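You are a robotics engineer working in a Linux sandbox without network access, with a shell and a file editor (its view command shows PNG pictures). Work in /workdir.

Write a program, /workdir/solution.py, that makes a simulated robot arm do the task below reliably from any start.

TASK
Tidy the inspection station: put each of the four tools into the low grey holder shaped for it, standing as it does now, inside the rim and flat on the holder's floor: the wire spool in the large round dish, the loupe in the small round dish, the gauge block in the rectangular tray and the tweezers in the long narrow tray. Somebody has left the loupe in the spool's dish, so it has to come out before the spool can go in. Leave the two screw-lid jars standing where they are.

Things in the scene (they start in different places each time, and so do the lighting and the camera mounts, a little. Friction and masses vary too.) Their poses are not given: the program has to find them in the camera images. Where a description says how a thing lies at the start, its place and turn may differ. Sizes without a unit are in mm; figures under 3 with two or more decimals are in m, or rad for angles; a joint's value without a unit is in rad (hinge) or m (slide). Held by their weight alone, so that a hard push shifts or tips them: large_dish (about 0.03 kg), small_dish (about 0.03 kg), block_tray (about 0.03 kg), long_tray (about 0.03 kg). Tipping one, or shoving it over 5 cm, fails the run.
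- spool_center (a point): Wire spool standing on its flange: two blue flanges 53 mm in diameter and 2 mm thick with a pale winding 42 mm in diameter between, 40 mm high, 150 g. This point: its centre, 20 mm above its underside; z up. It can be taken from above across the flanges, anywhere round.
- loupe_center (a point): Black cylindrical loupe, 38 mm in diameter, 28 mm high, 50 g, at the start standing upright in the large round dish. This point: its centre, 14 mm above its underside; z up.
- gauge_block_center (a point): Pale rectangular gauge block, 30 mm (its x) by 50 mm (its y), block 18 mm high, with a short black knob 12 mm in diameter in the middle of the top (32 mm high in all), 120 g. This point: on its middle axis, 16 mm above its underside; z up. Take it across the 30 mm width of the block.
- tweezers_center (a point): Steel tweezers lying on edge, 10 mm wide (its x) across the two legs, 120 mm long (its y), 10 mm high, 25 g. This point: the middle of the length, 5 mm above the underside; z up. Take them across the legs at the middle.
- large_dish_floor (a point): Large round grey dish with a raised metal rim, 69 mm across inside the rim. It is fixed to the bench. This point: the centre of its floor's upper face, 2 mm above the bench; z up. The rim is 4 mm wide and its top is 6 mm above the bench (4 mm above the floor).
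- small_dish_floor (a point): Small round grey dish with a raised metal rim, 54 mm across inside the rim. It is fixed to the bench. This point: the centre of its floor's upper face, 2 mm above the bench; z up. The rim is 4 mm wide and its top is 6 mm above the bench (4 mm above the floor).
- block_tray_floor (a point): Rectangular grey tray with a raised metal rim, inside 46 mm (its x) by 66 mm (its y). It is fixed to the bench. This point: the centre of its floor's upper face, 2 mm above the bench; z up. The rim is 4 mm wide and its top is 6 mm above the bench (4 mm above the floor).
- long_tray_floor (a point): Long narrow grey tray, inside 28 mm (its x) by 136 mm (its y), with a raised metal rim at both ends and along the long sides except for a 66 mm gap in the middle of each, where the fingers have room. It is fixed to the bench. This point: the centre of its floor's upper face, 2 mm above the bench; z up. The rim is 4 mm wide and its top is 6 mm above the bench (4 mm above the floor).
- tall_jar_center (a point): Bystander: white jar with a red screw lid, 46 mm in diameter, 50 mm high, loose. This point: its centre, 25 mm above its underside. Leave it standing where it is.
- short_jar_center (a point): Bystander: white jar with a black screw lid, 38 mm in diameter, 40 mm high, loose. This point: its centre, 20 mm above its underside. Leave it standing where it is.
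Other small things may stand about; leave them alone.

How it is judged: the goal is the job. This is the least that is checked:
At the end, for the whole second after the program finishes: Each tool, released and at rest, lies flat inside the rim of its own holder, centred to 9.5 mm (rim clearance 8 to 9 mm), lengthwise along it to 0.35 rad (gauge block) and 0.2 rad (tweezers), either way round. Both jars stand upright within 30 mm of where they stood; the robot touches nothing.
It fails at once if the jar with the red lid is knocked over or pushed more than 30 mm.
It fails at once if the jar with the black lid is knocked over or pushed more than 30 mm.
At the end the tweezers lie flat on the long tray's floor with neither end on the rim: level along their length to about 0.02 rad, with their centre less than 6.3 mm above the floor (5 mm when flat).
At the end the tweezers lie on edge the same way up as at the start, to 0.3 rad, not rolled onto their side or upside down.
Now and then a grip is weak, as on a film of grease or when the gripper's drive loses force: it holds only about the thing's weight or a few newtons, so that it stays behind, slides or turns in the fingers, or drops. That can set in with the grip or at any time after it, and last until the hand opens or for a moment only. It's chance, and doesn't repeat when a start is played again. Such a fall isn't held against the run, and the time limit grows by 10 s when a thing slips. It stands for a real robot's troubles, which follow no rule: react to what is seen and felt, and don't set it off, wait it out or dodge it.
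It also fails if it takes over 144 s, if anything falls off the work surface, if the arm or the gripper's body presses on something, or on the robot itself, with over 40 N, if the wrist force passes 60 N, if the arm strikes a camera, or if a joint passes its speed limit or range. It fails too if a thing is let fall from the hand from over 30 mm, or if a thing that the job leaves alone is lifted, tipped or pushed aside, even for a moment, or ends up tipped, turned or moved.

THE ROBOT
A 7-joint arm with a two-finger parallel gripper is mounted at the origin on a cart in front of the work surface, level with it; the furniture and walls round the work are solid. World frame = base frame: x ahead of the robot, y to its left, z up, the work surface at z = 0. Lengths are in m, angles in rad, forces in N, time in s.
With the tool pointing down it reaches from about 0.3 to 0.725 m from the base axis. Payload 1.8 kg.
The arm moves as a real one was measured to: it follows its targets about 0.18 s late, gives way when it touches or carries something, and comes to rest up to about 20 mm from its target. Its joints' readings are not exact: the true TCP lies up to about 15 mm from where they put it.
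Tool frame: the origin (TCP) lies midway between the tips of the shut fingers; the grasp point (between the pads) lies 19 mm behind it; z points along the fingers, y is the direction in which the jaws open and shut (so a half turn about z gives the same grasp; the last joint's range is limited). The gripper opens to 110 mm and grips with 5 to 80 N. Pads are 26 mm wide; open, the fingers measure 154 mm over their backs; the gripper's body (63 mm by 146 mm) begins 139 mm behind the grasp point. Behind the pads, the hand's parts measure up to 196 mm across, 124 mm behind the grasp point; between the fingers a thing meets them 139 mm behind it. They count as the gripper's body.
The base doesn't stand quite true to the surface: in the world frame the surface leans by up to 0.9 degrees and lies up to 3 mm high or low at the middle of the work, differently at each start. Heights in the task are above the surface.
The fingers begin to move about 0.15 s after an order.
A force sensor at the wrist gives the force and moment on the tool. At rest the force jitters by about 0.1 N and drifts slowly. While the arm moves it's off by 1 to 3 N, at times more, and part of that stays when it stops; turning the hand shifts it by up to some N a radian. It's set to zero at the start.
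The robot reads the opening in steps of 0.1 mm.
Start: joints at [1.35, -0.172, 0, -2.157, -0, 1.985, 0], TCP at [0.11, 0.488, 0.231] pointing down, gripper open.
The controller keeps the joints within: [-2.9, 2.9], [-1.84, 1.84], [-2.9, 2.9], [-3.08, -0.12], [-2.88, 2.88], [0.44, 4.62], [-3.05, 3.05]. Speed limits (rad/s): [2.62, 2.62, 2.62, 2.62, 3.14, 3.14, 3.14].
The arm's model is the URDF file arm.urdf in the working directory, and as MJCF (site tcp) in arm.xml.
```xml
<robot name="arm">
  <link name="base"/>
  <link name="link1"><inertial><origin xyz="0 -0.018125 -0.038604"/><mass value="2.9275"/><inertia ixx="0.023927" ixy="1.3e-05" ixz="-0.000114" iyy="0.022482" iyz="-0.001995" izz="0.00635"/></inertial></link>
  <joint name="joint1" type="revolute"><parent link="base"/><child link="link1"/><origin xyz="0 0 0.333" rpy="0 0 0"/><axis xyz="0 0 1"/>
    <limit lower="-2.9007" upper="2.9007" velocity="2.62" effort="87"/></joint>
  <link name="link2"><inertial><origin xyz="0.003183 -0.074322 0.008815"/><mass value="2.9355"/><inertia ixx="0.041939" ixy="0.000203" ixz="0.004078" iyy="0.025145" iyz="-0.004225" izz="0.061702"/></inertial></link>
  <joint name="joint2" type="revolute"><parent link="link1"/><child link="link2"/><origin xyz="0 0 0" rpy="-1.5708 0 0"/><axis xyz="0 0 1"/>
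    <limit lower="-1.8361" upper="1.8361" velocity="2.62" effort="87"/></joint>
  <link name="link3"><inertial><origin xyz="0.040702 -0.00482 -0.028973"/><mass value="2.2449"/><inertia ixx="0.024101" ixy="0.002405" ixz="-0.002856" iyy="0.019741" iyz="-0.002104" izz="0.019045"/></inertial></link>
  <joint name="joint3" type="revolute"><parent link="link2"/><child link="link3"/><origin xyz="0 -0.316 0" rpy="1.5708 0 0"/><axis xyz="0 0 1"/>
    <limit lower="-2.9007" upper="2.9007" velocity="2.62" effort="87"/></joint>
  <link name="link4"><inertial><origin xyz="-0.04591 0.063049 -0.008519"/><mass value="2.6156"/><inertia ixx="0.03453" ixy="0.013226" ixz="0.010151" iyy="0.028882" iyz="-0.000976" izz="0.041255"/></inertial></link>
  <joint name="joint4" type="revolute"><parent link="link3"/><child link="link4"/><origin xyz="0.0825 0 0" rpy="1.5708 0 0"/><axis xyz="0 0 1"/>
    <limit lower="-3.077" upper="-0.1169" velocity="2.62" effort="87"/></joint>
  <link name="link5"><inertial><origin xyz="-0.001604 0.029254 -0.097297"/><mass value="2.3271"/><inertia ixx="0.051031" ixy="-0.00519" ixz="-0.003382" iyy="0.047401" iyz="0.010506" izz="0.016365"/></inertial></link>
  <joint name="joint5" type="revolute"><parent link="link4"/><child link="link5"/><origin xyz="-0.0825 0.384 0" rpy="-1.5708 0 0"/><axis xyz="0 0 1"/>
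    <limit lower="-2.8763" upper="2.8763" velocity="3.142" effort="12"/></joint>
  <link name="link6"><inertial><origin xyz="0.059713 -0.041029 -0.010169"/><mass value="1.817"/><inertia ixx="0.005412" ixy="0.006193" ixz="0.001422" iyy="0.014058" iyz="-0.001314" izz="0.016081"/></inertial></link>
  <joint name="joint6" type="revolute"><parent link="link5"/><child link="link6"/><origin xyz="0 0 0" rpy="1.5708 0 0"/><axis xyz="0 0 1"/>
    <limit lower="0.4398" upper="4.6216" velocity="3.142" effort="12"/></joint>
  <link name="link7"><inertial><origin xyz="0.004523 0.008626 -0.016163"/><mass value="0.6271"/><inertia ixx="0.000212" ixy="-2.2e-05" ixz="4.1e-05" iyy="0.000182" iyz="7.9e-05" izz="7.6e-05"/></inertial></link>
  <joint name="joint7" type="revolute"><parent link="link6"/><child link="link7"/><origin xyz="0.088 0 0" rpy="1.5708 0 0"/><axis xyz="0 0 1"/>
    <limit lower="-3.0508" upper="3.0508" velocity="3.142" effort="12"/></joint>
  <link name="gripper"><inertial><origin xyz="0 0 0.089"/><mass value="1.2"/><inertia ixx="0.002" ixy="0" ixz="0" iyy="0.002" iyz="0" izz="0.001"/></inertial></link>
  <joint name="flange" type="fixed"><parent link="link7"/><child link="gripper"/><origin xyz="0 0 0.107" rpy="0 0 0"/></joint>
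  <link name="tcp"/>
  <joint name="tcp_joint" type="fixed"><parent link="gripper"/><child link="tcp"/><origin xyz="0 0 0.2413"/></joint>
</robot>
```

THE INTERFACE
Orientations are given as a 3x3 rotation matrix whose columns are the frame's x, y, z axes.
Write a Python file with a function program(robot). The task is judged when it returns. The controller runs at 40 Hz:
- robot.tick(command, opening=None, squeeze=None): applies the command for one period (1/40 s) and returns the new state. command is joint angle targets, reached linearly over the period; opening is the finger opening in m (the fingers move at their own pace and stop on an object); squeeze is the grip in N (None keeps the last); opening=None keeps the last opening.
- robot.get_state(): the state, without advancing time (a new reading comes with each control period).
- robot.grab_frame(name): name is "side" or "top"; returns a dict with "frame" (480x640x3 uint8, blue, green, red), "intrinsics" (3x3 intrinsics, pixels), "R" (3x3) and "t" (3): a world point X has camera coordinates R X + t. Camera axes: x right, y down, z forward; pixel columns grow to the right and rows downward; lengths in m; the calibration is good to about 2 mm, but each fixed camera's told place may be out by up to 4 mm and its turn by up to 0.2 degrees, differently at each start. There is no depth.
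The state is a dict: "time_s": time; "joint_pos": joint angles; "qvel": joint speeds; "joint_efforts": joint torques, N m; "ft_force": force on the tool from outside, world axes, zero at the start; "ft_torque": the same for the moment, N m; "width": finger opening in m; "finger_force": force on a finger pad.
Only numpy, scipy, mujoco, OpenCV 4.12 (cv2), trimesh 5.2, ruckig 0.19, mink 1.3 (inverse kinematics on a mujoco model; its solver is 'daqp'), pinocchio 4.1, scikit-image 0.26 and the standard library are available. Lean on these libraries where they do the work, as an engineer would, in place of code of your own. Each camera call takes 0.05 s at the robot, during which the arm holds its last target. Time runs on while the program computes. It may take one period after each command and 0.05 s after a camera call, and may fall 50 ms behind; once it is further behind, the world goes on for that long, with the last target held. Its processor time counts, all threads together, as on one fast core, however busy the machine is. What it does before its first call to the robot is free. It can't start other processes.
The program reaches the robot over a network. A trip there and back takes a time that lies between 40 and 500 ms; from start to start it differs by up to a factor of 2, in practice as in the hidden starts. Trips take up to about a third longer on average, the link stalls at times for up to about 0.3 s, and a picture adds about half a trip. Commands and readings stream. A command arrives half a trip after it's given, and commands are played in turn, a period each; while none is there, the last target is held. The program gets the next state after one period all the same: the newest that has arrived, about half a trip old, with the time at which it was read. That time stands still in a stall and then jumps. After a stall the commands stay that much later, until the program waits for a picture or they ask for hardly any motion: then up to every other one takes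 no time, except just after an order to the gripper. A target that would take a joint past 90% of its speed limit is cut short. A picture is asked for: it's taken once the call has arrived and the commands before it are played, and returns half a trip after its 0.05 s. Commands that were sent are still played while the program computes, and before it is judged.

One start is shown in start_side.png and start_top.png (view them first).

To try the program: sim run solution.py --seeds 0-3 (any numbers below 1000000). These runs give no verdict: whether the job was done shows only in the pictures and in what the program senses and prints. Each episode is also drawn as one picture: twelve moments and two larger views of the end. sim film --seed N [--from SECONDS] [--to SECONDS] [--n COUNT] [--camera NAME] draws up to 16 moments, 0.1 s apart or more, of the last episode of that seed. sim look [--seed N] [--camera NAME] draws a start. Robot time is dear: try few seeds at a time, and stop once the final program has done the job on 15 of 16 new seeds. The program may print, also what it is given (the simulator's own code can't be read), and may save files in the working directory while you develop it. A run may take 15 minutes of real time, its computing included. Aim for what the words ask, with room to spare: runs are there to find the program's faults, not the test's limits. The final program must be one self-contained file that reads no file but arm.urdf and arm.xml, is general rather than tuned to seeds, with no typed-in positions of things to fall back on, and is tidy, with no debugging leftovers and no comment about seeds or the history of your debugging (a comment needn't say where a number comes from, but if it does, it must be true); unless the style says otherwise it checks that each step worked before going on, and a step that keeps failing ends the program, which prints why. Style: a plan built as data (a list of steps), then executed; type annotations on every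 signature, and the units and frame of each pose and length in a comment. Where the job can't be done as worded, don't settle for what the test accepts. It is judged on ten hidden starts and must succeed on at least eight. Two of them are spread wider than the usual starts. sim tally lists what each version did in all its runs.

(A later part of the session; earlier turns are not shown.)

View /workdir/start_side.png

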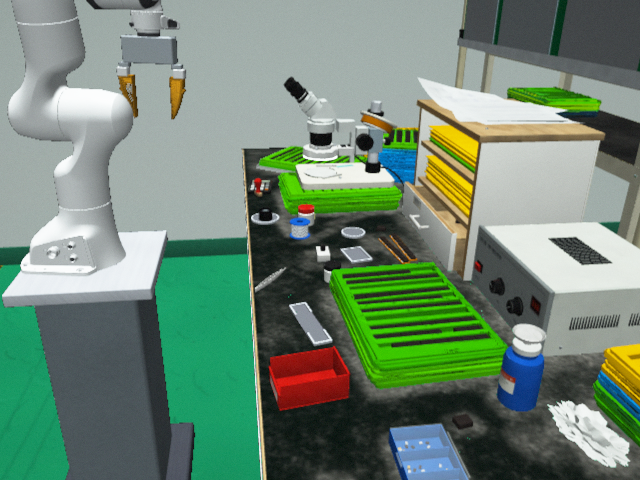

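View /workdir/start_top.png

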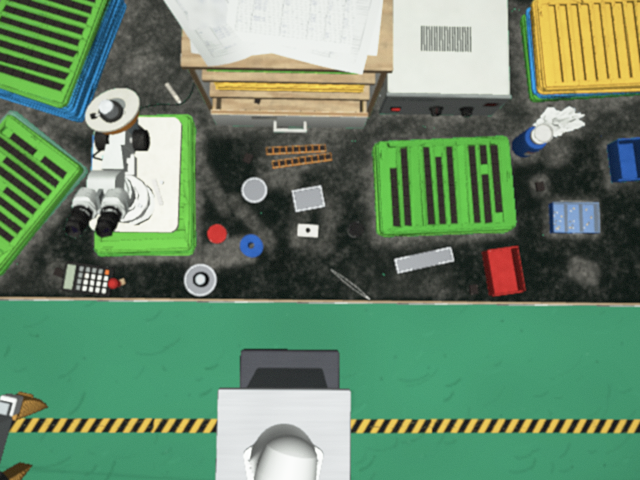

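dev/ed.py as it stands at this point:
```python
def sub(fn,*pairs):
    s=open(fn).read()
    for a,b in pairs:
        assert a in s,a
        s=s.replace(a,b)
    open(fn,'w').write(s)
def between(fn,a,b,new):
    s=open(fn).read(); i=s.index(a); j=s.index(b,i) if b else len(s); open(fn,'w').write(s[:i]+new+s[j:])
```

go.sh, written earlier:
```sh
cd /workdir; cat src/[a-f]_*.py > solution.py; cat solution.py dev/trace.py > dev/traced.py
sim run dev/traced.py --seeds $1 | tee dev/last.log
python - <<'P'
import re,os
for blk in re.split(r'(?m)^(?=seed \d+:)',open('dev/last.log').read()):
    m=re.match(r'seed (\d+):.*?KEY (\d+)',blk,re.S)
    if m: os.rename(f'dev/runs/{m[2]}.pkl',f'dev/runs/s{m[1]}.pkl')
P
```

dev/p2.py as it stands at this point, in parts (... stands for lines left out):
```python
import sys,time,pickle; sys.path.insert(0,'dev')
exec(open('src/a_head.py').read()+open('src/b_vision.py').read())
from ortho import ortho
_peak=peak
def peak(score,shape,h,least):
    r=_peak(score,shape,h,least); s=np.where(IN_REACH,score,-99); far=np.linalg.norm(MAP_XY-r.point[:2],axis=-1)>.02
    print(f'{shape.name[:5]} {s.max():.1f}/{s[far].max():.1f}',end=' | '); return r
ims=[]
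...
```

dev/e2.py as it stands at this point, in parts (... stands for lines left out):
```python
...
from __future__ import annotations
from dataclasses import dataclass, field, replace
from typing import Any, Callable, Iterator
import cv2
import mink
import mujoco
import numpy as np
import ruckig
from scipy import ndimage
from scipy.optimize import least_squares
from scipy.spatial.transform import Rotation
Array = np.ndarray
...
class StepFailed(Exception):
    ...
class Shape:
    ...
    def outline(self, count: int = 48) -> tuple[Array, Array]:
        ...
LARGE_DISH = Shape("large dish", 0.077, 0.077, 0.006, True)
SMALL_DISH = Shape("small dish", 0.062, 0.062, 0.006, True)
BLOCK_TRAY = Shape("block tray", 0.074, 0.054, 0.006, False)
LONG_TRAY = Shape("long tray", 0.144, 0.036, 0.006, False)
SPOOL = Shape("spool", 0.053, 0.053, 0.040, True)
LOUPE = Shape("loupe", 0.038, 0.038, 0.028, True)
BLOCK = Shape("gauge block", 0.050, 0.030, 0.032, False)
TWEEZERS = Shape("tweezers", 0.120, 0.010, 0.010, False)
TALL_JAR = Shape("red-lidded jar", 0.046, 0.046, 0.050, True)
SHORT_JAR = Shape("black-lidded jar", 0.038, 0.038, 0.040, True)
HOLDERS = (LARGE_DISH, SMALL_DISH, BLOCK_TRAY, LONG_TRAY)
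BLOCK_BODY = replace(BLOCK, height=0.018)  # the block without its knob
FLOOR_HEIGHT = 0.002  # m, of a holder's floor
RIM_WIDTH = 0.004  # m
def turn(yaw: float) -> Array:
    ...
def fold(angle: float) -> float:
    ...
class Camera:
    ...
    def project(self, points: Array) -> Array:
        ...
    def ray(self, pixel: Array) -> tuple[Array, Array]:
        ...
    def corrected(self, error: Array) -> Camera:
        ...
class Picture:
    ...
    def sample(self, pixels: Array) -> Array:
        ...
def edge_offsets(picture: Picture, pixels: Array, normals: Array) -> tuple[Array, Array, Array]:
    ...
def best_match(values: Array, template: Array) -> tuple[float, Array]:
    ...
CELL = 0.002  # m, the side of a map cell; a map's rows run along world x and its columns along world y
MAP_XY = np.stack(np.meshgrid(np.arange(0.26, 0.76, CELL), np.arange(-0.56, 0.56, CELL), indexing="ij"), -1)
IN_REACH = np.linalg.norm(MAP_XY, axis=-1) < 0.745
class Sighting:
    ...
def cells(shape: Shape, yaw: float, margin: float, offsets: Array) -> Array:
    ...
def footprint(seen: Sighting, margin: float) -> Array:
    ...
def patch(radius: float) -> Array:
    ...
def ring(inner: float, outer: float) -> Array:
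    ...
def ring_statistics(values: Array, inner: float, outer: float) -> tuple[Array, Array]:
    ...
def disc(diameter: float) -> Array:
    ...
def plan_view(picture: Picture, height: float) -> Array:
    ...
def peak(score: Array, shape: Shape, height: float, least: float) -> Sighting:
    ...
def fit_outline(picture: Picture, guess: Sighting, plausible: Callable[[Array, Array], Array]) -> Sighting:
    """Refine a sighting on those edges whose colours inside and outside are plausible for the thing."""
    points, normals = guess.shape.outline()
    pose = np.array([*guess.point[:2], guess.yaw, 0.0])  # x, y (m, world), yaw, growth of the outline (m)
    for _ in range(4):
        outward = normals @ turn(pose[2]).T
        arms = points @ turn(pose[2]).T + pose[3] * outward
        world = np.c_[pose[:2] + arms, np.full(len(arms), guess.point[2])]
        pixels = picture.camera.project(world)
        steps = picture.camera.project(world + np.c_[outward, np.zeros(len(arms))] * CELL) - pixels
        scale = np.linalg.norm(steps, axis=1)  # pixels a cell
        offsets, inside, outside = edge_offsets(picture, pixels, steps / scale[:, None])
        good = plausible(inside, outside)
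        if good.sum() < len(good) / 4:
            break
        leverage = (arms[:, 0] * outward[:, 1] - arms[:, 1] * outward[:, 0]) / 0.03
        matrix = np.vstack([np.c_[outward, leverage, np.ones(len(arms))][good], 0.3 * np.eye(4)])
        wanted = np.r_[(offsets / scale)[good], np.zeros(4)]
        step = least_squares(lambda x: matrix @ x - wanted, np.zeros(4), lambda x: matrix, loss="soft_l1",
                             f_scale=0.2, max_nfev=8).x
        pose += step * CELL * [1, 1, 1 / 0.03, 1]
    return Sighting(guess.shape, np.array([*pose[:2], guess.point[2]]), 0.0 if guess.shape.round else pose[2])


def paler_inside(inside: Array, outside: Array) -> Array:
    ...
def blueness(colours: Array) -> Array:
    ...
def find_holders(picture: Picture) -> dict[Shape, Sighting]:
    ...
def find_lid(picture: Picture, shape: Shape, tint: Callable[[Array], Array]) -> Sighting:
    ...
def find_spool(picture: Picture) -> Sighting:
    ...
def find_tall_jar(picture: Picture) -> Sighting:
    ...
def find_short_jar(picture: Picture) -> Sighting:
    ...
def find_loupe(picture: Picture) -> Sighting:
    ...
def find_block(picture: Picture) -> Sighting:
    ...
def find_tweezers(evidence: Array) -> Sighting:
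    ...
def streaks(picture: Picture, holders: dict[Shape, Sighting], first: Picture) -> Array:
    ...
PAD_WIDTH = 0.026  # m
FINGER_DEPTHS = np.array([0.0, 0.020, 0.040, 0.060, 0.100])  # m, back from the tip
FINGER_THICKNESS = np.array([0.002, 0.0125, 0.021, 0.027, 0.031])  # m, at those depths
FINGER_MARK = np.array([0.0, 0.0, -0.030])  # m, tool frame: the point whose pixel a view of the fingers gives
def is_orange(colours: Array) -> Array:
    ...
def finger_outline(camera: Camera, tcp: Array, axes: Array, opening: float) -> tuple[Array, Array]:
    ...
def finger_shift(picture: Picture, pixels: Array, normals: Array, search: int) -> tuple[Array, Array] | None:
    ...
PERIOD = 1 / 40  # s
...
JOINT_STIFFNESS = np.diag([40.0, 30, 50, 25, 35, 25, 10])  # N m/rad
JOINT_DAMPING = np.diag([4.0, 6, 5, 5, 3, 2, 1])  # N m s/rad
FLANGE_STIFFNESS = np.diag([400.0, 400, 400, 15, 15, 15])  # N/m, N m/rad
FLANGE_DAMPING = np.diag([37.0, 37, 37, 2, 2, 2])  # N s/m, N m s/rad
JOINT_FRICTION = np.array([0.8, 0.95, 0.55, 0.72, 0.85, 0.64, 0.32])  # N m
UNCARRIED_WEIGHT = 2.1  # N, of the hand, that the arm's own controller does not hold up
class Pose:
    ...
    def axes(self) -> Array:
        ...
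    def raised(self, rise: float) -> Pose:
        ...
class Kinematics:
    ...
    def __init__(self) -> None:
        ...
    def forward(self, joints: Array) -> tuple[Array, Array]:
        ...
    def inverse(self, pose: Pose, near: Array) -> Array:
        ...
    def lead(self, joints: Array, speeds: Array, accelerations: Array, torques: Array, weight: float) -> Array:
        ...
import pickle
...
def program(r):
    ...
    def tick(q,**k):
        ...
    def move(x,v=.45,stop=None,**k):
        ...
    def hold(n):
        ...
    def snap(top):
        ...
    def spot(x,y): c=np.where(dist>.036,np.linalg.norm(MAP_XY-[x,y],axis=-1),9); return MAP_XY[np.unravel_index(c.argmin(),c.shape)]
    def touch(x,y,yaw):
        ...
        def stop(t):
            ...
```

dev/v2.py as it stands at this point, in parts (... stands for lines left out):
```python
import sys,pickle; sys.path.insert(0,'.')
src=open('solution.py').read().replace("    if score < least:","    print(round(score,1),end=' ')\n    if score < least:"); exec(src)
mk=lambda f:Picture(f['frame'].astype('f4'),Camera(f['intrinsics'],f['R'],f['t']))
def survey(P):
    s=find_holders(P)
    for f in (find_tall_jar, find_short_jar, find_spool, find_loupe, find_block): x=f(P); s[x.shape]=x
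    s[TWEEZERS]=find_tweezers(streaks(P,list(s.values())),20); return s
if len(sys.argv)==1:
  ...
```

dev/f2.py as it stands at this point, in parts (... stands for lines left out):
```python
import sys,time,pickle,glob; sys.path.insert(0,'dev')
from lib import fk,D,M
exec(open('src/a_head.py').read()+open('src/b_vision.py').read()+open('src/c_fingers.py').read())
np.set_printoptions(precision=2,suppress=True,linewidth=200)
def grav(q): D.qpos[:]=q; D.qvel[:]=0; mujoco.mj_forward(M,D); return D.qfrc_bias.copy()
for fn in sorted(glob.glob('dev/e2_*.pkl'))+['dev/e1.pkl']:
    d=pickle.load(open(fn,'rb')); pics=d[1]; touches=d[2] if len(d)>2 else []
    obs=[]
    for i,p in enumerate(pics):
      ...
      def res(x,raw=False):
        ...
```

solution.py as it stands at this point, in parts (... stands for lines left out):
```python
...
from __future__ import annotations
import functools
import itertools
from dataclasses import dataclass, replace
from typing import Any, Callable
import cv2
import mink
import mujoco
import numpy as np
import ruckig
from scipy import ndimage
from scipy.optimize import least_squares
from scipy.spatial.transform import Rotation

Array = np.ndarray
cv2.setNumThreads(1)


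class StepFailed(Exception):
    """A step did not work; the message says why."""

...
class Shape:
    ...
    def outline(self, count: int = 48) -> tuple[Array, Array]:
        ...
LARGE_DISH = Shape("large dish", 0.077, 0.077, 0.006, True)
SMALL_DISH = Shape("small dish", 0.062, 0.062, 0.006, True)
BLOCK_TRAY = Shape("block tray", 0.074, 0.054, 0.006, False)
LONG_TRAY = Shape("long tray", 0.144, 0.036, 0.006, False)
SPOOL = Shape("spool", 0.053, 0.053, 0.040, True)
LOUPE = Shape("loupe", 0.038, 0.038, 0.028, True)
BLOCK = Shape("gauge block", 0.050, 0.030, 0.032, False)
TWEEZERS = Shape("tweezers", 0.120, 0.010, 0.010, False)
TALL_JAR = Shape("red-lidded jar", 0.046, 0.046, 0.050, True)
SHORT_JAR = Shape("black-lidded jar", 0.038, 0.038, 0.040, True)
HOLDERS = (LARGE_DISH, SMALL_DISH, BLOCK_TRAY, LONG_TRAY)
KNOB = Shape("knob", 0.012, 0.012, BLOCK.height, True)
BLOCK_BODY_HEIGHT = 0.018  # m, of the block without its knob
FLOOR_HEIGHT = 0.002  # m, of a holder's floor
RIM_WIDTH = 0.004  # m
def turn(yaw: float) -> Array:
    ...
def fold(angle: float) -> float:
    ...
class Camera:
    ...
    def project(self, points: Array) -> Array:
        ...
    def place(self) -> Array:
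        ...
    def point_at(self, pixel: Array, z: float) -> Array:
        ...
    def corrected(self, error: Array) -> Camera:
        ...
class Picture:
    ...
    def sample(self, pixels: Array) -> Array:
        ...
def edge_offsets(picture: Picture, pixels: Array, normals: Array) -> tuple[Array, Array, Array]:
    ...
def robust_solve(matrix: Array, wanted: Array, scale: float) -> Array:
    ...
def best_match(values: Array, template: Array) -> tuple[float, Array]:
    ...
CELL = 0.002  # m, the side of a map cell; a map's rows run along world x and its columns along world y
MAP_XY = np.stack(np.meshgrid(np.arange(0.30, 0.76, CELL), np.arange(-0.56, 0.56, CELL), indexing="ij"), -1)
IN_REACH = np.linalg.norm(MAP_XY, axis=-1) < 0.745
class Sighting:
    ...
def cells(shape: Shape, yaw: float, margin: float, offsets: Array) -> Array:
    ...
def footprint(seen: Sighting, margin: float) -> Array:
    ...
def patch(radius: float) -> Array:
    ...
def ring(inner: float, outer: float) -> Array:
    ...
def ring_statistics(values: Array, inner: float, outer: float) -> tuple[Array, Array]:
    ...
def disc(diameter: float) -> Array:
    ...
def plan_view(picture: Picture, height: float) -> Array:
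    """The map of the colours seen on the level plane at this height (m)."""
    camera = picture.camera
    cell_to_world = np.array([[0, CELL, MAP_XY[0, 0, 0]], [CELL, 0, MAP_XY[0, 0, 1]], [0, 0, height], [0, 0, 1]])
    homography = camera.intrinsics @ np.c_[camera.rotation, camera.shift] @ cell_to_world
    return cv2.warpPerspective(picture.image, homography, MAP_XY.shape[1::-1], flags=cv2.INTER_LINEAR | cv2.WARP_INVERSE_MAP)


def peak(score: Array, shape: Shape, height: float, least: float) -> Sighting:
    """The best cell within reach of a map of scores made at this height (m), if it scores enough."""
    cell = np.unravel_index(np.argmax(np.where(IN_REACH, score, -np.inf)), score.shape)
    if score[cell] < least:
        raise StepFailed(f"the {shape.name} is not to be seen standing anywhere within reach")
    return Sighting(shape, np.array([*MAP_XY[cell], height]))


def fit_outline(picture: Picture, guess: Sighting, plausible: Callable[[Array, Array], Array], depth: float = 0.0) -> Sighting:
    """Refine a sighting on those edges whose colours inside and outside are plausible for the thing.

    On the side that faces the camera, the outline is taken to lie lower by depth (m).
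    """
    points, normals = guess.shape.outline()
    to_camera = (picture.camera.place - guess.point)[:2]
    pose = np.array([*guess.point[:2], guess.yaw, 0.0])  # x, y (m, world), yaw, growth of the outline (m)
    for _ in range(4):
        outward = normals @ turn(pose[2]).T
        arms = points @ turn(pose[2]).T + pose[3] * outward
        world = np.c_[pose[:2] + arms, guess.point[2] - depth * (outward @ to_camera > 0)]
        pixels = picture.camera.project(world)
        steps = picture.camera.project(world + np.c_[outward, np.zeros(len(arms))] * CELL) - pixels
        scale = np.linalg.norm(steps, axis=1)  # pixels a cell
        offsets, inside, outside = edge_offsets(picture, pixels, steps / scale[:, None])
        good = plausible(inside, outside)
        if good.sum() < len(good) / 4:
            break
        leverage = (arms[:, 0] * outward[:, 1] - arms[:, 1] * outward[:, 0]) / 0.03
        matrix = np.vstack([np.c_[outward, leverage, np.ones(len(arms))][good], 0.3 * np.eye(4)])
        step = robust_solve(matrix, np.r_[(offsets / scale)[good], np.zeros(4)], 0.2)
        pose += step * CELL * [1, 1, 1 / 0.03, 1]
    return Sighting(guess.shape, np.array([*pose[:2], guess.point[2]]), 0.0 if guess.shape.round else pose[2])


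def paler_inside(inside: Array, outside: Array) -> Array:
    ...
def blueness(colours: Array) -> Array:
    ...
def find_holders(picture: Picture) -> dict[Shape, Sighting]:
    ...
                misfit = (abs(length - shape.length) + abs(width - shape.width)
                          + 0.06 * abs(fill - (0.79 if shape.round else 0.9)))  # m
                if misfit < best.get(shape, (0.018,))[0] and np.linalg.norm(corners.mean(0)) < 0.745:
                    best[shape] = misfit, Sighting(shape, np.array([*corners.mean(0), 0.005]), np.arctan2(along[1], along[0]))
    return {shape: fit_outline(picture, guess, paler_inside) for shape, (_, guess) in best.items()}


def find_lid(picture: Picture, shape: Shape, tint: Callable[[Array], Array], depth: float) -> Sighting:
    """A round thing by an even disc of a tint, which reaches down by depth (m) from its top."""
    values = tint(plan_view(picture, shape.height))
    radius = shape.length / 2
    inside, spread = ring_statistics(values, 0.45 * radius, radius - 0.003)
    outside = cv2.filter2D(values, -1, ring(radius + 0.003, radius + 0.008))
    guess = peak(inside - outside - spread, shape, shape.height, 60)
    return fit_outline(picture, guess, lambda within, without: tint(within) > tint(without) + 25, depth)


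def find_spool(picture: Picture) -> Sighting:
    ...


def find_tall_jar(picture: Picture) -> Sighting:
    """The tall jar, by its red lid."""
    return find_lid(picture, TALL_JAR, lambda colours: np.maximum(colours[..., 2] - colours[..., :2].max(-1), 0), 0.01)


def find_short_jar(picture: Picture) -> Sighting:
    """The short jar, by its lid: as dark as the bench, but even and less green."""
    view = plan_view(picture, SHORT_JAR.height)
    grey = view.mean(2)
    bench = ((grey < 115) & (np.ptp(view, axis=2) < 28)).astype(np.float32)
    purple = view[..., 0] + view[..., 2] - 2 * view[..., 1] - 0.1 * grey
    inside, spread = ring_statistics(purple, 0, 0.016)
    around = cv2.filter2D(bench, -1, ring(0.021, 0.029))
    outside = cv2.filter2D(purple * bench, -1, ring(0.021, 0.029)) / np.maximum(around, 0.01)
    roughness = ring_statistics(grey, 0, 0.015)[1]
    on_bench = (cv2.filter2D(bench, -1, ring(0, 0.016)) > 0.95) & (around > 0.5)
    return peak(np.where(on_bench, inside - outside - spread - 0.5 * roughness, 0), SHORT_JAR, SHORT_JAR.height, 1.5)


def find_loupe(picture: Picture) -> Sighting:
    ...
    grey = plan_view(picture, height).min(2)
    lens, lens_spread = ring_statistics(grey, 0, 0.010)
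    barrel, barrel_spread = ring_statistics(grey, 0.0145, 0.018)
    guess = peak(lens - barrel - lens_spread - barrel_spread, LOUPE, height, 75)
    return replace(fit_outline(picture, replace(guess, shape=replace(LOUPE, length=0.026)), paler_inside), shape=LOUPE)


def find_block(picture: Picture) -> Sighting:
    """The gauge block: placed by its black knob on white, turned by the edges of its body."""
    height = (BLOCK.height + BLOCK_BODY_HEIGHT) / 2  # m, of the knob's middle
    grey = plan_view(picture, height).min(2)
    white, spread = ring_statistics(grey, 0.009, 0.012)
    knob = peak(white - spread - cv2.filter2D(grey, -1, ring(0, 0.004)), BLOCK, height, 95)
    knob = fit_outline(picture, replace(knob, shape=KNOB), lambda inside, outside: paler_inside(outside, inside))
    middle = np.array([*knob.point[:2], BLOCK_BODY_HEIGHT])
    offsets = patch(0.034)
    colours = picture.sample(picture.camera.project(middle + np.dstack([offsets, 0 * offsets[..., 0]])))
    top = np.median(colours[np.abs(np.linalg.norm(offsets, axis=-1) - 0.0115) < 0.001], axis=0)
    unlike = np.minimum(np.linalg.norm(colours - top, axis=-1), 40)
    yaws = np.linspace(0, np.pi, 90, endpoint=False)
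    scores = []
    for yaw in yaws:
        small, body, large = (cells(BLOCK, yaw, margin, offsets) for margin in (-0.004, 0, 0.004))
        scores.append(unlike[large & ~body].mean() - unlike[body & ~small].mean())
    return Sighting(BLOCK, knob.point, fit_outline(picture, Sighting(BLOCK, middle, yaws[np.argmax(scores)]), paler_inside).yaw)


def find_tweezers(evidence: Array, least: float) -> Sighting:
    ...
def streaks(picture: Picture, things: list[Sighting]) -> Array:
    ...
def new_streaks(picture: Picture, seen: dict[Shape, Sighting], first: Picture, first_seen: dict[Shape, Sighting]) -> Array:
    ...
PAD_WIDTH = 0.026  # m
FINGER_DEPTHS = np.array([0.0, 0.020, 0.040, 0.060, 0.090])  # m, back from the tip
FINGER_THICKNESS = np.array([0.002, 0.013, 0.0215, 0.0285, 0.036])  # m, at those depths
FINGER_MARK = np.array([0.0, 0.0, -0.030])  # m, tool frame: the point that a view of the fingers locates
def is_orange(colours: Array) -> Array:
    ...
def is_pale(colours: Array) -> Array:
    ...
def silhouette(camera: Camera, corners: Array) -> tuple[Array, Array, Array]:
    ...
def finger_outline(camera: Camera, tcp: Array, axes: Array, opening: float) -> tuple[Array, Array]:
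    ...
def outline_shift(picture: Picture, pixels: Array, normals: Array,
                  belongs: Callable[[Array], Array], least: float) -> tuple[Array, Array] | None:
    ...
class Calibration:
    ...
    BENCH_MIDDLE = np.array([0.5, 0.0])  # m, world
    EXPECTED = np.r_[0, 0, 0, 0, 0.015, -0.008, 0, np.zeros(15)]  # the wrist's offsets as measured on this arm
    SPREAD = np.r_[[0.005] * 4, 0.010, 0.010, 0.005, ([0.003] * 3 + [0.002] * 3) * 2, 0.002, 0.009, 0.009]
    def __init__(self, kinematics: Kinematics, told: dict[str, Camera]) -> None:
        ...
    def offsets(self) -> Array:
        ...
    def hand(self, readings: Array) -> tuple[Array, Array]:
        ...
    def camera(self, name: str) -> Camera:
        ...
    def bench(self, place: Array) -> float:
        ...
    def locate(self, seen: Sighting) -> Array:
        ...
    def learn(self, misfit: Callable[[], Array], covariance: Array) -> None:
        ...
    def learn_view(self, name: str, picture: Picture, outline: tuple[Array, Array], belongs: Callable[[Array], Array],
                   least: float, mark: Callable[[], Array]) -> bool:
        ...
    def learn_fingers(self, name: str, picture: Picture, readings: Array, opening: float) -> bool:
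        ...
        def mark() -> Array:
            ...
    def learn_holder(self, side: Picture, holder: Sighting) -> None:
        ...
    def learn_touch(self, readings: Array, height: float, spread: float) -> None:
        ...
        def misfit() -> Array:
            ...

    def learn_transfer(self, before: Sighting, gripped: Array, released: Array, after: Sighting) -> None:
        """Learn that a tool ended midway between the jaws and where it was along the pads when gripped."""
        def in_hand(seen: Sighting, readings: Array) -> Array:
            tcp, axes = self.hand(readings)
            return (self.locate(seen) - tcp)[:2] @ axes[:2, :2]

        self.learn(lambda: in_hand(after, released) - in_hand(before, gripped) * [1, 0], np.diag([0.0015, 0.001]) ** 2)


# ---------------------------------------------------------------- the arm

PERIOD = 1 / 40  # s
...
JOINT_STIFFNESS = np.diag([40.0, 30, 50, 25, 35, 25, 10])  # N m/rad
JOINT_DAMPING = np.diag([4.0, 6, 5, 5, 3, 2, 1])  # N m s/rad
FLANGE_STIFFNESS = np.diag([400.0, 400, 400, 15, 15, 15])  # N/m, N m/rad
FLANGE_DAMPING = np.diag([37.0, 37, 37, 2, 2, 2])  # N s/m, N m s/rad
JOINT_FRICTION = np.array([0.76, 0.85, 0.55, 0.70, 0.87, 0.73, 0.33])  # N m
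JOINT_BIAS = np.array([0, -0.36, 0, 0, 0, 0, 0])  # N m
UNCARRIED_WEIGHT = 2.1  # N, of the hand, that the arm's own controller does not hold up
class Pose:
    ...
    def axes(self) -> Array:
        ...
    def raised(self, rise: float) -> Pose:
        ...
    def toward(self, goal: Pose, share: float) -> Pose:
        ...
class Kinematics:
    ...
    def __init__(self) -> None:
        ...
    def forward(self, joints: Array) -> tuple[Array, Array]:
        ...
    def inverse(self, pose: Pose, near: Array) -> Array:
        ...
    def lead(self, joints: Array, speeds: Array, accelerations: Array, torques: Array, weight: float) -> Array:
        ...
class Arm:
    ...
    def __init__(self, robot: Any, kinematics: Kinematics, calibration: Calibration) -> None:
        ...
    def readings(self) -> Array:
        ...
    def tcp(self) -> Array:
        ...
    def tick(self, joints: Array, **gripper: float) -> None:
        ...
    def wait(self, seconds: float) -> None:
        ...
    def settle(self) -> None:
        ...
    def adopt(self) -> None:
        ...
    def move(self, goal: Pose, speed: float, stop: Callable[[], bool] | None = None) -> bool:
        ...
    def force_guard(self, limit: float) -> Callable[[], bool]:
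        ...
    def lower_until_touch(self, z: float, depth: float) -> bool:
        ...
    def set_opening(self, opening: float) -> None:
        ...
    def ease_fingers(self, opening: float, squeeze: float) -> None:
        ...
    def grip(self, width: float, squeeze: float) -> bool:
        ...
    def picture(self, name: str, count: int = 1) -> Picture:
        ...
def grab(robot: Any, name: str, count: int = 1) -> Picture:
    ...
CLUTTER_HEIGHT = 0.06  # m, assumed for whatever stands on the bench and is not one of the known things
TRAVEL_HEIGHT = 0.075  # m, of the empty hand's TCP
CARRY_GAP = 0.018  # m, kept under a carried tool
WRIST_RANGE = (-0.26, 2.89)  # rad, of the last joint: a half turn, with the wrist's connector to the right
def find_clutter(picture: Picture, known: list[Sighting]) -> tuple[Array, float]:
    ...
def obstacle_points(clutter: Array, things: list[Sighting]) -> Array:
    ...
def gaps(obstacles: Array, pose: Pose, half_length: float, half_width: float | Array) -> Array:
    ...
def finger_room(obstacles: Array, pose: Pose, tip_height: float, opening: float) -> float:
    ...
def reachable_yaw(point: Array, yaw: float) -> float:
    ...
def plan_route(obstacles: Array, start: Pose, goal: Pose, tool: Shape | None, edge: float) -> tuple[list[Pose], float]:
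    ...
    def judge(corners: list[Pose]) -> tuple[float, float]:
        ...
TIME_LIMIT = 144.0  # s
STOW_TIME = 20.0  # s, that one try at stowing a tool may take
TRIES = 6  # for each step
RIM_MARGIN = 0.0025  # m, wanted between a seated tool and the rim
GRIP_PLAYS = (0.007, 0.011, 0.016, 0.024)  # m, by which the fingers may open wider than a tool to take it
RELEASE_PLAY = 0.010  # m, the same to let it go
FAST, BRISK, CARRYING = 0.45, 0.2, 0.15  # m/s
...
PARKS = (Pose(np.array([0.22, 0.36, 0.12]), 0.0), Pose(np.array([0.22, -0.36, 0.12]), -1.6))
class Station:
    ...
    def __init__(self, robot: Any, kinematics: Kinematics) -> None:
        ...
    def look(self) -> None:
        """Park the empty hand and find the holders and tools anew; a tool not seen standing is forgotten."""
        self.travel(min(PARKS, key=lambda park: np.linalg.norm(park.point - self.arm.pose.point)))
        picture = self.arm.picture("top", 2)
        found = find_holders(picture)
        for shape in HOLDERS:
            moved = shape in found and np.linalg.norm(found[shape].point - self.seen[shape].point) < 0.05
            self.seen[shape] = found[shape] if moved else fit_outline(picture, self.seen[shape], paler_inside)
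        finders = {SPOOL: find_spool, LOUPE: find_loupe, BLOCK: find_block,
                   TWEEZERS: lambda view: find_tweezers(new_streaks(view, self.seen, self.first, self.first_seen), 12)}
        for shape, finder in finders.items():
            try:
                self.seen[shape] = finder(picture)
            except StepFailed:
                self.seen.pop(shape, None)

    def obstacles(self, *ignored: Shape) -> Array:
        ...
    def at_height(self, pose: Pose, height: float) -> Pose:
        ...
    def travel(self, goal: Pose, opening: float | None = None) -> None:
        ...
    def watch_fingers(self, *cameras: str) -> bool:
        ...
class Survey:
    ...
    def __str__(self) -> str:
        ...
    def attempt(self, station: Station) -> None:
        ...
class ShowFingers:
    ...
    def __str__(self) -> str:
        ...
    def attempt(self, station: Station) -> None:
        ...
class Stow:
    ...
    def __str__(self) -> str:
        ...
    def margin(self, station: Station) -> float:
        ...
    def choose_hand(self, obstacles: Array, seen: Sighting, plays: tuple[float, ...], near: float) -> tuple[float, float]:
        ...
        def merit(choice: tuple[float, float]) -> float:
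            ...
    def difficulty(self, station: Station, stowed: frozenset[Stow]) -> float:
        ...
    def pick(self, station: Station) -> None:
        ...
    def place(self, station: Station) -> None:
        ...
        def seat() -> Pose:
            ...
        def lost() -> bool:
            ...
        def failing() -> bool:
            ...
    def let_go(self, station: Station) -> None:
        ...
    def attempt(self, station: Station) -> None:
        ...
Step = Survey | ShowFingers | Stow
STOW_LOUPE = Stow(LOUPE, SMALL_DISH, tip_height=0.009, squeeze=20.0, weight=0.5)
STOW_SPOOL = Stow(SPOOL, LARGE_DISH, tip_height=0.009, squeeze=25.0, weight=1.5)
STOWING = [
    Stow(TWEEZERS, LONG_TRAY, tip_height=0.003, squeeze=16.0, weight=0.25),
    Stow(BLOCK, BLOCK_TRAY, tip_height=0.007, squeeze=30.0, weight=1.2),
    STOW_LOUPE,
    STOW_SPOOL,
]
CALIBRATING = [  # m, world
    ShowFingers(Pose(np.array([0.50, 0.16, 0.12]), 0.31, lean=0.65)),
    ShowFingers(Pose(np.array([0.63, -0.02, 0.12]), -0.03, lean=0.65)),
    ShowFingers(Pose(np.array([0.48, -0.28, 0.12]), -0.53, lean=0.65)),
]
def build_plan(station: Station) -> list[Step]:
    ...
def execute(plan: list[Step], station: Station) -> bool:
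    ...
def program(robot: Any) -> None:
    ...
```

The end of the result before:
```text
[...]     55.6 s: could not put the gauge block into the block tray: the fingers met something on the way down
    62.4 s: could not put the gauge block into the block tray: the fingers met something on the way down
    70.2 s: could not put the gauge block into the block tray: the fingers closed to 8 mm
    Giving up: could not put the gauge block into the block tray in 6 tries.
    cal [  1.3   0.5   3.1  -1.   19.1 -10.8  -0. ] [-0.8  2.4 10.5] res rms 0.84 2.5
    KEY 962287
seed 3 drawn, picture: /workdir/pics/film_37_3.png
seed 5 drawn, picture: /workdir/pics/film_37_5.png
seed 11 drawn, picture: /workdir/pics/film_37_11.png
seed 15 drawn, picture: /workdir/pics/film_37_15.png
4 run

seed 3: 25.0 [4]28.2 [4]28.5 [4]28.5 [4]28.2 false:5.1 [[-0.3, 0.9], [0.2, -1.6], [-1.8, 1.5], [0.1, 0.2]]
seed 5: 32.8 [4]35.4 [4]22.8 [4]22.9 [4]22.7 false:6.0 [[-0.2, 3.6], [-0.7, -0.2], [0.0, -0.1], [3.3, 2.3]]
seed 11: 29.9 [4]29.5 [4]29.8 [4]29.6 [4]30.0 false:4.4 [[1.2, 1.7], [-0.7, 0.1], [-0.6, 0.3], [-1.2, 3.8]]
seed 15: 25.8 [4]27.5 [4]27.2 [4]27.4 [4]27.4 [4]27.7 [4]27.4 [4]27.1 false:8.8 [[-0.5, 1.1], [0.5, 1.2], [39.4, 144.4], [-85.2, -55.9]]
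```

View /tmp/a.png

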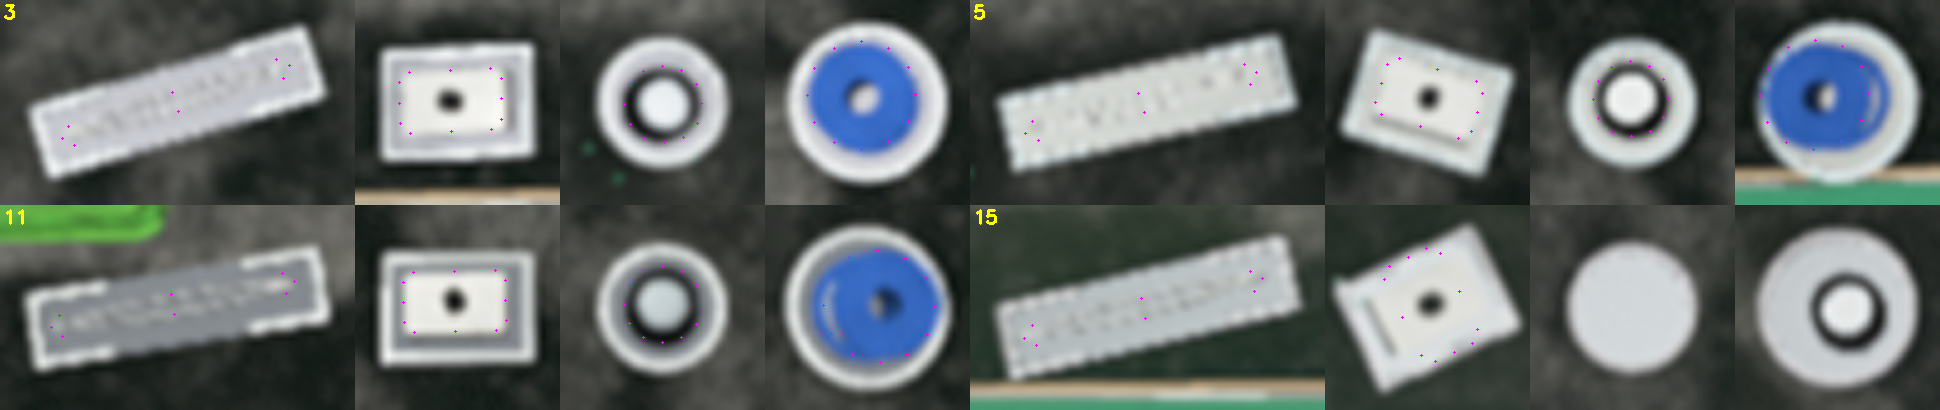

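```bash
cd /workdir; python - <<'E'
import sys; sys.path.insert(0,'dev')
from ed import *
V='src/b_vision.py'
sub(V,(''', depth: float = 0.0) -> Sighting:
    """Refine a sighting on those edges whose colours inside and outside are plausible for the thing.

    On the side that faces the camera, the outline is taken to lie lower by depth (m).
    """
    points, normals = guess.shape.outline()
    to_camera = (picture.camera.place - guess.point)[:2]
''',''') -> Sighting:
    """Refine a sighting on those edges whose colours inside and outside are plausible for the thing."""
    points, normals = guess.shape.outline()
'''),("guess.point[2] - depth * (outward @ to_camera > 0)]","np.full(len(arms), guess.point[2])]"))
between(V,"def find_lid(","def find_short_jar",'''def find_tinted(picture: Picture, shape: Shape, tint: Callable[[Array], Array], height: float) -> Sighting:
    """A round thing by the middle of its tinted parts, which are centred at this height (m)."""
    values = tint(plan_view(picture, height))
    radius = shape.length / 2
    inside, spread = ring_statistics(values, 0.45 * radius, radius - 0.005)
    outside = cv2.filter2D(values, -1, ring(radius + 0.005, radius + 0.010))
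    guess = peak(inside - outside - spread, shape, height, 60)
    near = footprint(guess, 0.012)
    tinted = near & (values > 0.45 * np.median(values[footprint(guess, -0.005)]))
    return Sighting(shape, np.array([*MAP_XY[convex_hull_image(tinted)].mean(0), height]))


def find_spool(picture: Picture) -> Sighting:
    """The spool, by its two blue flanges."""
    return find_tinted(picture, SPOOL, blueness, SPOOL.height / 2)


def find_tall_jar(picture: Picture) -> Sighting:
    """The tall jar, by its red lid."""
    return find_tinted(picture, TALL_JAR, lambda colours: np.maximum(colours[..., 2] - colours[..., :2].max(-1), 0), 0.045)


''')
sub(V,("    unlike = np.minimum(np.linalg.norm(colours - top, axis=-1), 40)\n","""    unlike = np.linalg.norm(cv2.GaussianBlur(colours, (0, 0), 0.6) - top, axis=-1)
    surroundings = np.median(unlike[np.abs(np.linalg.norm(offsets, axis=-1) - 0.0235) < 0.0035])
    unlike = np.minimum(unlike / np.clip(surroundings, 6, 40), 1)
"""),
("        scores.append(unlike[large & ~body].mean() - unlike[body & ~small].mean())\n","""        scores.append(unlike[large & ~body].mean() - unlike[body & ~small].mean())
    if tray is not None and np.linalg.norm((knob.point - tray.point)[:2]) < 0.012:
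        scores += 0.12 * np.cos(2 * (yaws - tray.yaw))  # decides only where the tray's floor is as pale as the block
"""),("def find_block(picture: Picture)","def find_block(picture: Picture, tray: Sighting | None = None)"))
sub('src/a_head.py',("import Rotation\n","import Rotation\nfrom skimage.morphology import convex_hull_image\n"))
sub('src/f_job.py',("BLOCK: find_block,","BLOCK: lambda view: find_block(view, self.seen[BLOCK_TRAY]),"))
s=open('dev/v2.py').read()
s=s.replace("; exec(src)",".replace('    if tray is not None and','    print(f\"B{max(scores):.2f}\",end=\" \")\\n    if tray is not None and').replace('    return Sighting(TWEEZERS,','    global PROF; PROF=PROF if least==99 else profile\\n    return Sighting(TWEEZERS,'); PROF=0; exec(src)")
s=s.replace("    e2=","    print('\\n',''.join(str(min(int(v*10),9)) for v in PROF),round(fold(s[BLOCK].yaw-s[BLOCK_TRAY].yaw),3))\n    e2=")
open('dev/v2.py','w').write(s)
E
cat src/[a-f]_*.py > solution.py; python dev/v2.py 3 5 11 15; cp /tmp/a.png /tmp/b.png; OLD=1 python dev/v2.py 0 1 2 4; python dev/v2.py
```

View /tmp/b.png

```text

seed 3: B0.31 25.0 [4]B0.31 28.2 [4]B0.31 28.5 [4]B0.30 28.5 [4]B0.50 28.2 
 00000000000000023520049999999999999999101599999999999999999999999999999999962025999999999999999999999999999999999999999999999999999999999995100000000000000000000 0.007
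false:5.1 [[-0.3, 0.9], [0.2, -1.6], [-1.8, 1.5], [0.5, 0.5]]
seed 5: B0.29 32.8 [4]B0.46 35.4 [4]B0.46 22.8 [4]B0.46 22.9 [4]B0.46 22.7 
 00000000000000000124554369999999995999999999999999942456655799999999999999499963799500200699999939999999999999999999999510000168279999999999200000000000000000000 -0.002
false:6.0 [[-0.2, 3.6], [-0.7, -0.2], [0.0, -0.1], [2.4, 1.8]]
seed 11: B0.36 29.9 [4]B0.35 29.5 [4]B0.33 29.8 [4]B0.33 29.6 [4]B0.33 30.0 
 00000000000000013455999999999999999999999999999999999999999999999999999999999999999999999999999999999999999999999999999999999999999999999999950000000000000000000 0.016
false:4.4 [[1.2, 1.7], [-0.7, 0.1], [-0.6, 0.3], [-0.2, -0.5]]
seed 15: B0.29 25.8 [4]B0.28 27.5 [4]B0.27 27.2 [4]B0.22 27.4 [4]B0.25 27.4 [4]B0.24 27.7 [4]B0.26 27.4 [4]B0.29 27.1 
 00000000000000003899999999999999899999999999999999999999999999999989999999999999999986459998327999999999999947999999999300159999992999999999999820000000000000000 -0.042
false:3.1 [[-0.5, 1.1], [0.5, 1.2], [39.4, 144.4], [-84.9, -55.6]]
seed 0: B0.33 32.3 [4]B0.39 33.9 [4]B0.39 27.5 [4]B0.39 27.5 [4]B0.39 27.7 [4]B0.39 27.1 
 00000000000000043438999999999999999999999999999999999999999999999999999999799999999999849999999999999999999999999999999999999999999999999999986799960000000000000 0.011
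false:4.1 [[0.7, -1.0], [-0.3, -0.5], [13.8, 152.2], [-209.5, -35.8]]
seed 1: B0.34 30.1 [4]B0.33 27.6 [4]B0.38 27.2 [4]B0.38 27.6 [4]B0.37 26.9 [4]B0.38 27.6 [4]B0.37 27.2 [4]B0.38 27.7 
 00000000000000003789999999999999999999999999999999999999999999999999999999999999999999999999999999999999999999999999730199999999999999999999999932320000000000000 0.016
false:4.8 [[1.2, -1.6], [-0.5, 0.2], [-1.4, 1.8], [-94.6, 192.2]]
seed 2: B0.30 29.6 [4]B0.30 32.0 [4]B0.30 33.0 [4]B0.30 26.4 [4]B0.30 26.2 [4]B0.30 26.3 [4]B0.30 26.3 [4]B0.30 26.2 [4]B0.30 26.1 
 00000000000000000499999999999932999999999769899999999999992001445999999999999415999999999998999999999999999999125999999999599999999999999999999500000000000000000 -0.693
false:2.9 [[1.0, -1.9], [23.0, -272.5], [0.5, 1.3], [-103.3, -57.5]]
seed 4: B0.31 30.0 [4]B0.31 33.4 [4]B0.31 33.6 [4]B0.53 33.8 [4]B0.53 27.4 
 00000000000000000059999508999999999999999995310699999999999999999999997102559999999999999999999999999999999999999999999999999999999999999999975200000000000000000 0.003
false:3.5 [[1.0, 0.1], [1.4, 0.8], [-1.2, 1.7], [1.3, -0.7]]B0.33 32.3 15.9 | B0.34 30.1 17.4 | B0.30 29.6 17.1 | B0.31 25.0 15.8 | B0.31 30.0 16.4 | B0.29 32.6 16.3 | B0.29 29.7 17.7 | B0.34 29.2 17.2 | B0.30 30.1 16.2 | B0.34 27.6 16.6 | B0.31 25.0 16.4 | B0.36 29.7 15.9 | B0.29 31.6 16.1 | B0.34 32.9 17.3 | B0.35 30.2 16.4 | B0.29 25.5 16.4 | B0.30 31.3 16.4 | B0.28 32.7 16.4 | B0.32 29.1 16.3 | B0.29 31.3 16.2 |
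```

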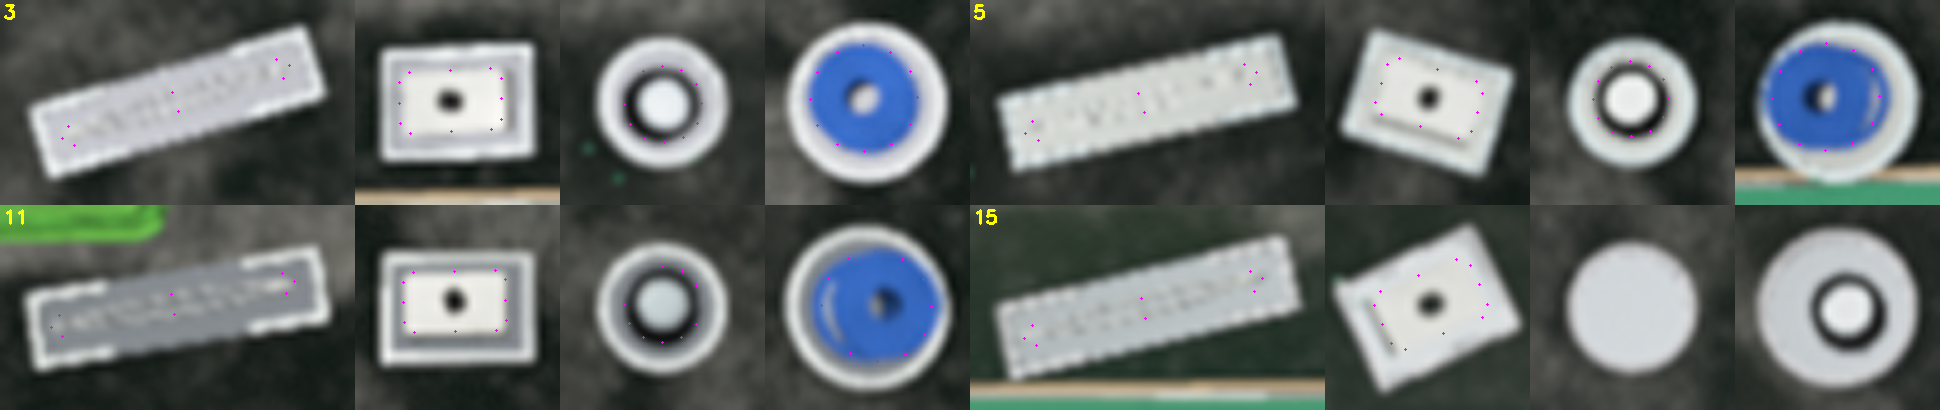

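```bash
cd /workdir; python - <<'E'
import sys; sys.path.insert(0,'dev')
from ed import *
sub('src/b_vision.py',("np.clip(surroundings, 6, 40)","max(surroundings, 6)"),("0.12 * np.cos","0.08 * np.cos"))
sub('src/c_fingers.py',("[0.0015, 0.001]","[0.002, 0.001]"))
E
cat > dev/inject.py <<'E'
_tick=Arm.tick; _cnt={}
def _t2(self,j,**g):
    if self.load:
        n=_cnt[self.load]=_cnt.get(self.load,0)+1
        if n==50: g=dict(opening=self.state['width']+.016); print('   INJECT',self.state['time_s'],self.pose.point.round(3))
        if n==58: g=dict(opening=0.0)
    _tick(self,j,**g)
Arm.tick=_t2
E
sed -i 's#dev/trace.py >#dev/trace.py $2 >#' dev/go.sh; cat src/[a-f]_*.py > solution.py; python dev/v2.py 15 5; echo;  bash dev/go.sh 6,10 dev/inject.py
```

```text

seed 15: B0.70 25.8 [4]B0.70 27.5 [4]B0.27 27.2 [4]B0.22 27.4 [4]B0.25 27.4 [4]B0.24 27.7 [4]B0.26 27.4 [4]B0.29 27.1 
 00000000000000003899999999999999899999999999999999999999999999999989999999999999999986459998327999999999999947999999999300159999992999999999999820000000000000000 -0.042
false:3.1 [[-0.5, 1.1], [0.5, 1.2], [39.4, 144.4], [-84.9, -55.6]]
seed 5: B0.67 32.8 [4]B0.46 35.4 [4]B0.46 22.8 [4]B0.46 22.9 [4]B0.46 22.7 
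 00000000000000000124554369999999995999999999999999942456655799999999999999499963799500200699999939999999999999999999999510000168279999999999200000000000000000000 -0.002
false:6.0 [[-0.2, 3.6], [-0.7, -0.2], [0.0, -0.1], [2.4, 1.8]]
seed 6: ran (135.79 s, 3.21 s of it while the program computed)
  peaks (forces smoothed over 0.04 s; joint_speed as a share of its limit): {'wrist_N': 25.18, 'joint_speed': 0.73}
  printed:
    13.1 pick loupe [ 0.43 -0.29] [-0.8 -1.2 10.5] tilt [3.  1.5] yaw -2.62 0.001 w 33.3 19.9
       route 2 0.012
       INJECT 14.35 [ 0.419 -0.213  0.042]
    19.9 s: could not put the loupe into the small dish: the grip failed on the way
    24.4 pick loupe [ 0.41 -0.19] [-0.9 -0.8  8.4] tilt [2.5 1.9] yaw -2.09 0.0 w 33.3 20.0
       route 1 0.012
    29.4  place [0.6  0.02] [-1.4 -0.4 10.3] tilt [ 2.  -0.6] yaw -2.09 0.001 w 33.3 20.1 F [-2.4 -1.7  3.9]
          surprise world [-0.2  0.4]
    33.9   off [-1.1  0.1] 0.0 last res [-0.1  0.2]
    38.8 pick spool [0.46 0.12] [-0.7 -0.8  8.6] tilt [1.8 1.9] yaw -0.52 0.001 w 46.3 25.0
       route 2 0.02
       INJECT 40.05 [0.49  0.057 0.05 ]
    46.0 s: could not put the spool into the large dish: the grip failed on the way
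    51.1 pick spool [0.51 0.01] [-0.6 -0.7  8.6] tilt [2.8 1.9] yaw -1.4 0.001 w 46.1 25.0
       route 2 0.02
    56.9  place [ 0.43 -0.29] [-1.1 -0.1 10.2] tilt [ 3.3 -0. ] yaw -1.4 0.001 w 46.1 25.0 F [-0.9 -1.7  1.1]
          surprise world [ 0.4 -0.9]
    60.1   off [ 0.4 -1.4] 0.0 last res [ 0.4 -0.2]
    65.9 pick tweezers [ 0.46 -0.19] [-1.8 -0.7  2.7] tilt [1.8 1.1] yaw -0.5 0.001 w 7.5 16.0
       route 1 0.006
       INJECT 67.1167 [ 0.502 -0.129  0.03 ]
    72.1 s: could not put the tweezers into the long tray: the grip failed on the way
    77.7 pick tweezers [ 0.49 -0.09] [-1.8  0.9  3.9] tilt [1.6 0.6] yaw -1.0 0.001 w 7.4 15.3
       route 1 0.02
    81.4  place [ 0.52 -0.1 ] [-3.   0.4  4.2] tilt [ 3.2 -1.7] yaw -1.42 0.0 w 7.4 15.4 F [-0.8 -1.8  2.1]
    84.8 s: could not put the tweezers into the long tray: it ended -20.1 mm from the rim
    90.4 pick tweezers [ 0.53 -0.12] [-0.8  0.   4.3] tilt [1.5 0.9] yaw -1.46 0.001 w 7.6 16.0
       route 1 0.006
    93.7  place [ 0.52 -0.1 ] [-1.   0.3  3.1] tilt [ 2.1 -0.5] yaw -1.42 0.0 w 7.6 16.0 F [-1.  -1.5  2.6]
    97.1 s: could not put the tweezers into the long tray: it ended -5.6 mm from the rim
    102.8 pick tweezers [ 0.52 -0.08] [-0.1  0.5  4.4] tilt [1.5 0.9] yaw -1.37 0.001 w 7.4 16.0
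       route 1 0.006
    106.0  place [ 0.52 -0.1 ] [-1.2  0.7  4.7] tilt [ 2.8 -2.3] yaw -1.42 0.0 w 7.5 16.0 F [-1.  -1.7  2.2]
    109.4 s: could not put the tweezers into the long tray: it ended -6.4 mm from the rim
    115.2 pick tweezers [ 0.52 -0.08] [-0.3  0.1  4.5] tilt [1.4 0.9] yaw -1.37 0.001 w 6.6 16.0
       route 1 0.006
    118.3  place [ 0.53 -0.1 ] [-1.4  0.5  4.5] tilt [ 2.9 -2.1] yaw -1.42 0.0 w 6.6 16.0 F [-1.  -1.7  2.5]
    121.9 s: could not put the tweezers into the long tray: it ended -25.0 mm from the rim
    127.4 pick tweezers [ 0.53 -0.13] [-1.1 -0.1  4.8] tilt [1.5 0.8] yaw -1.4 0.001 w 7.6 16.0
       route 1 0.006
    130.6  place [ 0.53 -0.1 ] [-1.7  1.2  1.6] tilt [ 3.1 -3. ] yaw -1.42 0.001 w 9.0 4.8 F [-0.7 -1.9  2. ]
    134.0 s: could not put the tweezers into the long tray: it ended -5.4 mm from the rim
    Giving up: could not put the tweezers into the long tray in 6 tries.
    cal [ 1.4  0.9  3.7 -3.5 18.9 -8.8 -0. ] [ 3.1 -7.6  0.8] res rms 0.54 1.2
    KEY 932543
seed 10: ran (113.36 s, 2.62 s of it while the program computed)
  peaks (forces smoothed over 0.04 s; joint_speed as a share of its limit): {'wrist_N': 15.18, 'joint_speed': 0.54}
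  printed:
    15.3 pick tweezers [0.45 0.12] [-2.  -0.7  3.6] tilt [1.8 0.7] yaw -0.2 0.001 w 7.5 16.0
       route 1 0.006
       INJECT 16.5833 [0.429 0.189 0.03 ]
    21.3 s: could not put the tweezers into the long tray: the grip failed on the way
    26.6 pick tweezers [0.43 0.21] [-1.5  1.7  9.4] tilt [ 1.4 -0. ] yaw -0.53 0.001 w 7.5 16.0
       route 1 0.006
    31.3  place [0.41 0.28] [-1.5  2.7  5.3] tilt [-0.8 -7.7] yaw -1.32 0.001 w 7.5 16.0 F [ 0.3 -0.8  5.6]
          surprise world [ 1.4 -0.9]
    34.8   off [ 3.2 -0.2] 0.008 last res [ 0.7 -0.8]
    39.6 pick gauge block [0.45 0.04] [-1.  -0.7  6.5] tilt [2.1 1.9] yaw -1.24 0.0 w 27.7 30.0
       route 1 0.006
       INJECT 40.8417 [0.531 0.009 0.032]
    46.4 s: could not put the gauge block into the block tray: the grip failed on the way
    51.6 pick gauge block [0.54 0.01] [-1.3 -0.7  6.6] tilt [3.1 1.5] yaw -1.78 0.002 w 27.7 30.0
       route 1 0.006
    55.3  place [ 0.63 -0.03] [-2.1 -0.3  8.5] tilt [ 2.4 -0.3] yaw -1.77 0.0 w 27.7 30.0 F [ 0.1 -0.5  2.8]
          surprise world [-0.1  0.4]
    59.1   off [-0.9 -0.2] 0.017 last res [-0.2  0.1]
    64.0 pick loupe [0.62 0.11] [-0.2 -0.8 11.1] tilt [2.2 2.1] yaw -0.52 0.002 w 33.3 20.0
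       route 2 0.006
       INJECT 65.2667 [0.543 0.07  0.034]
    70.8 s: could not put the loupe into the small dish: the grip failed on the way
    75.8 pick loupe [0.54 0.07] [-0.3 -0.6  8.9] tilt [1.8 2.3] yaw -0.17 0.001 w 33.4 20.0
       route 2 0.006
    82.3  place [ 0.45 -0.22] [-3.2  0.3 10.3] tilt [9.3 1.1] yaw -0.35 0.0 w 33.4 20.1 F [-0.2  0.8  4.5]
          surprise world [-0.2  1.3]
    85.8   off [0.8 1.5] 0.0 last res [-0.4 -0.5]
    90.8 pick spool [ 0.51 -0.07] [-0.3 -0.4  8.9] tilt [1.8 1.5] yaw -0.87 0.003 w 46.1 25.0
       route 1 0.006
       INJECT 92.05 [0.558 0.002 0.034]
    97.7 s: could not put the spool into the large dish: the grip failed on the way
    103.7 pick spool [0.6  0.04] [-1.3 -0.9  8.8] tilt [3.5 1.3] yaw -1.75 0.0 w 46.1 25.0
       route 1 0.006
    107.2  place [0.62 0.1 ] [-2.3  0.1 10.7] tilt [ 2.3 -1.2] yaw -1.57 0.001 w 46.1 25.0 F [ 0.5 -0.4  1.5]
          surprise world [0.3 0.7]
    111.7   off [-0.4 -0.2] 0.0 last res [-0.3 -0.3]
    Done. Clear of the rims: tweezers 5.6 mm, gauge block 6.8 mm, loupe 6.3 mm, spool 7.6 mm
    cal [ 1.6  3.5  2.3 -2.8 20.6 -8.   0. ] [ 1.3 -7.5  4.6] res rms 1.12 6.8
    KEY 946174
seed 6 drawn, picture: /workdir/pics/film_39_6.png
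seed 10 drawn, picture: /workdir/pics/film_39_10.png
2 run
```

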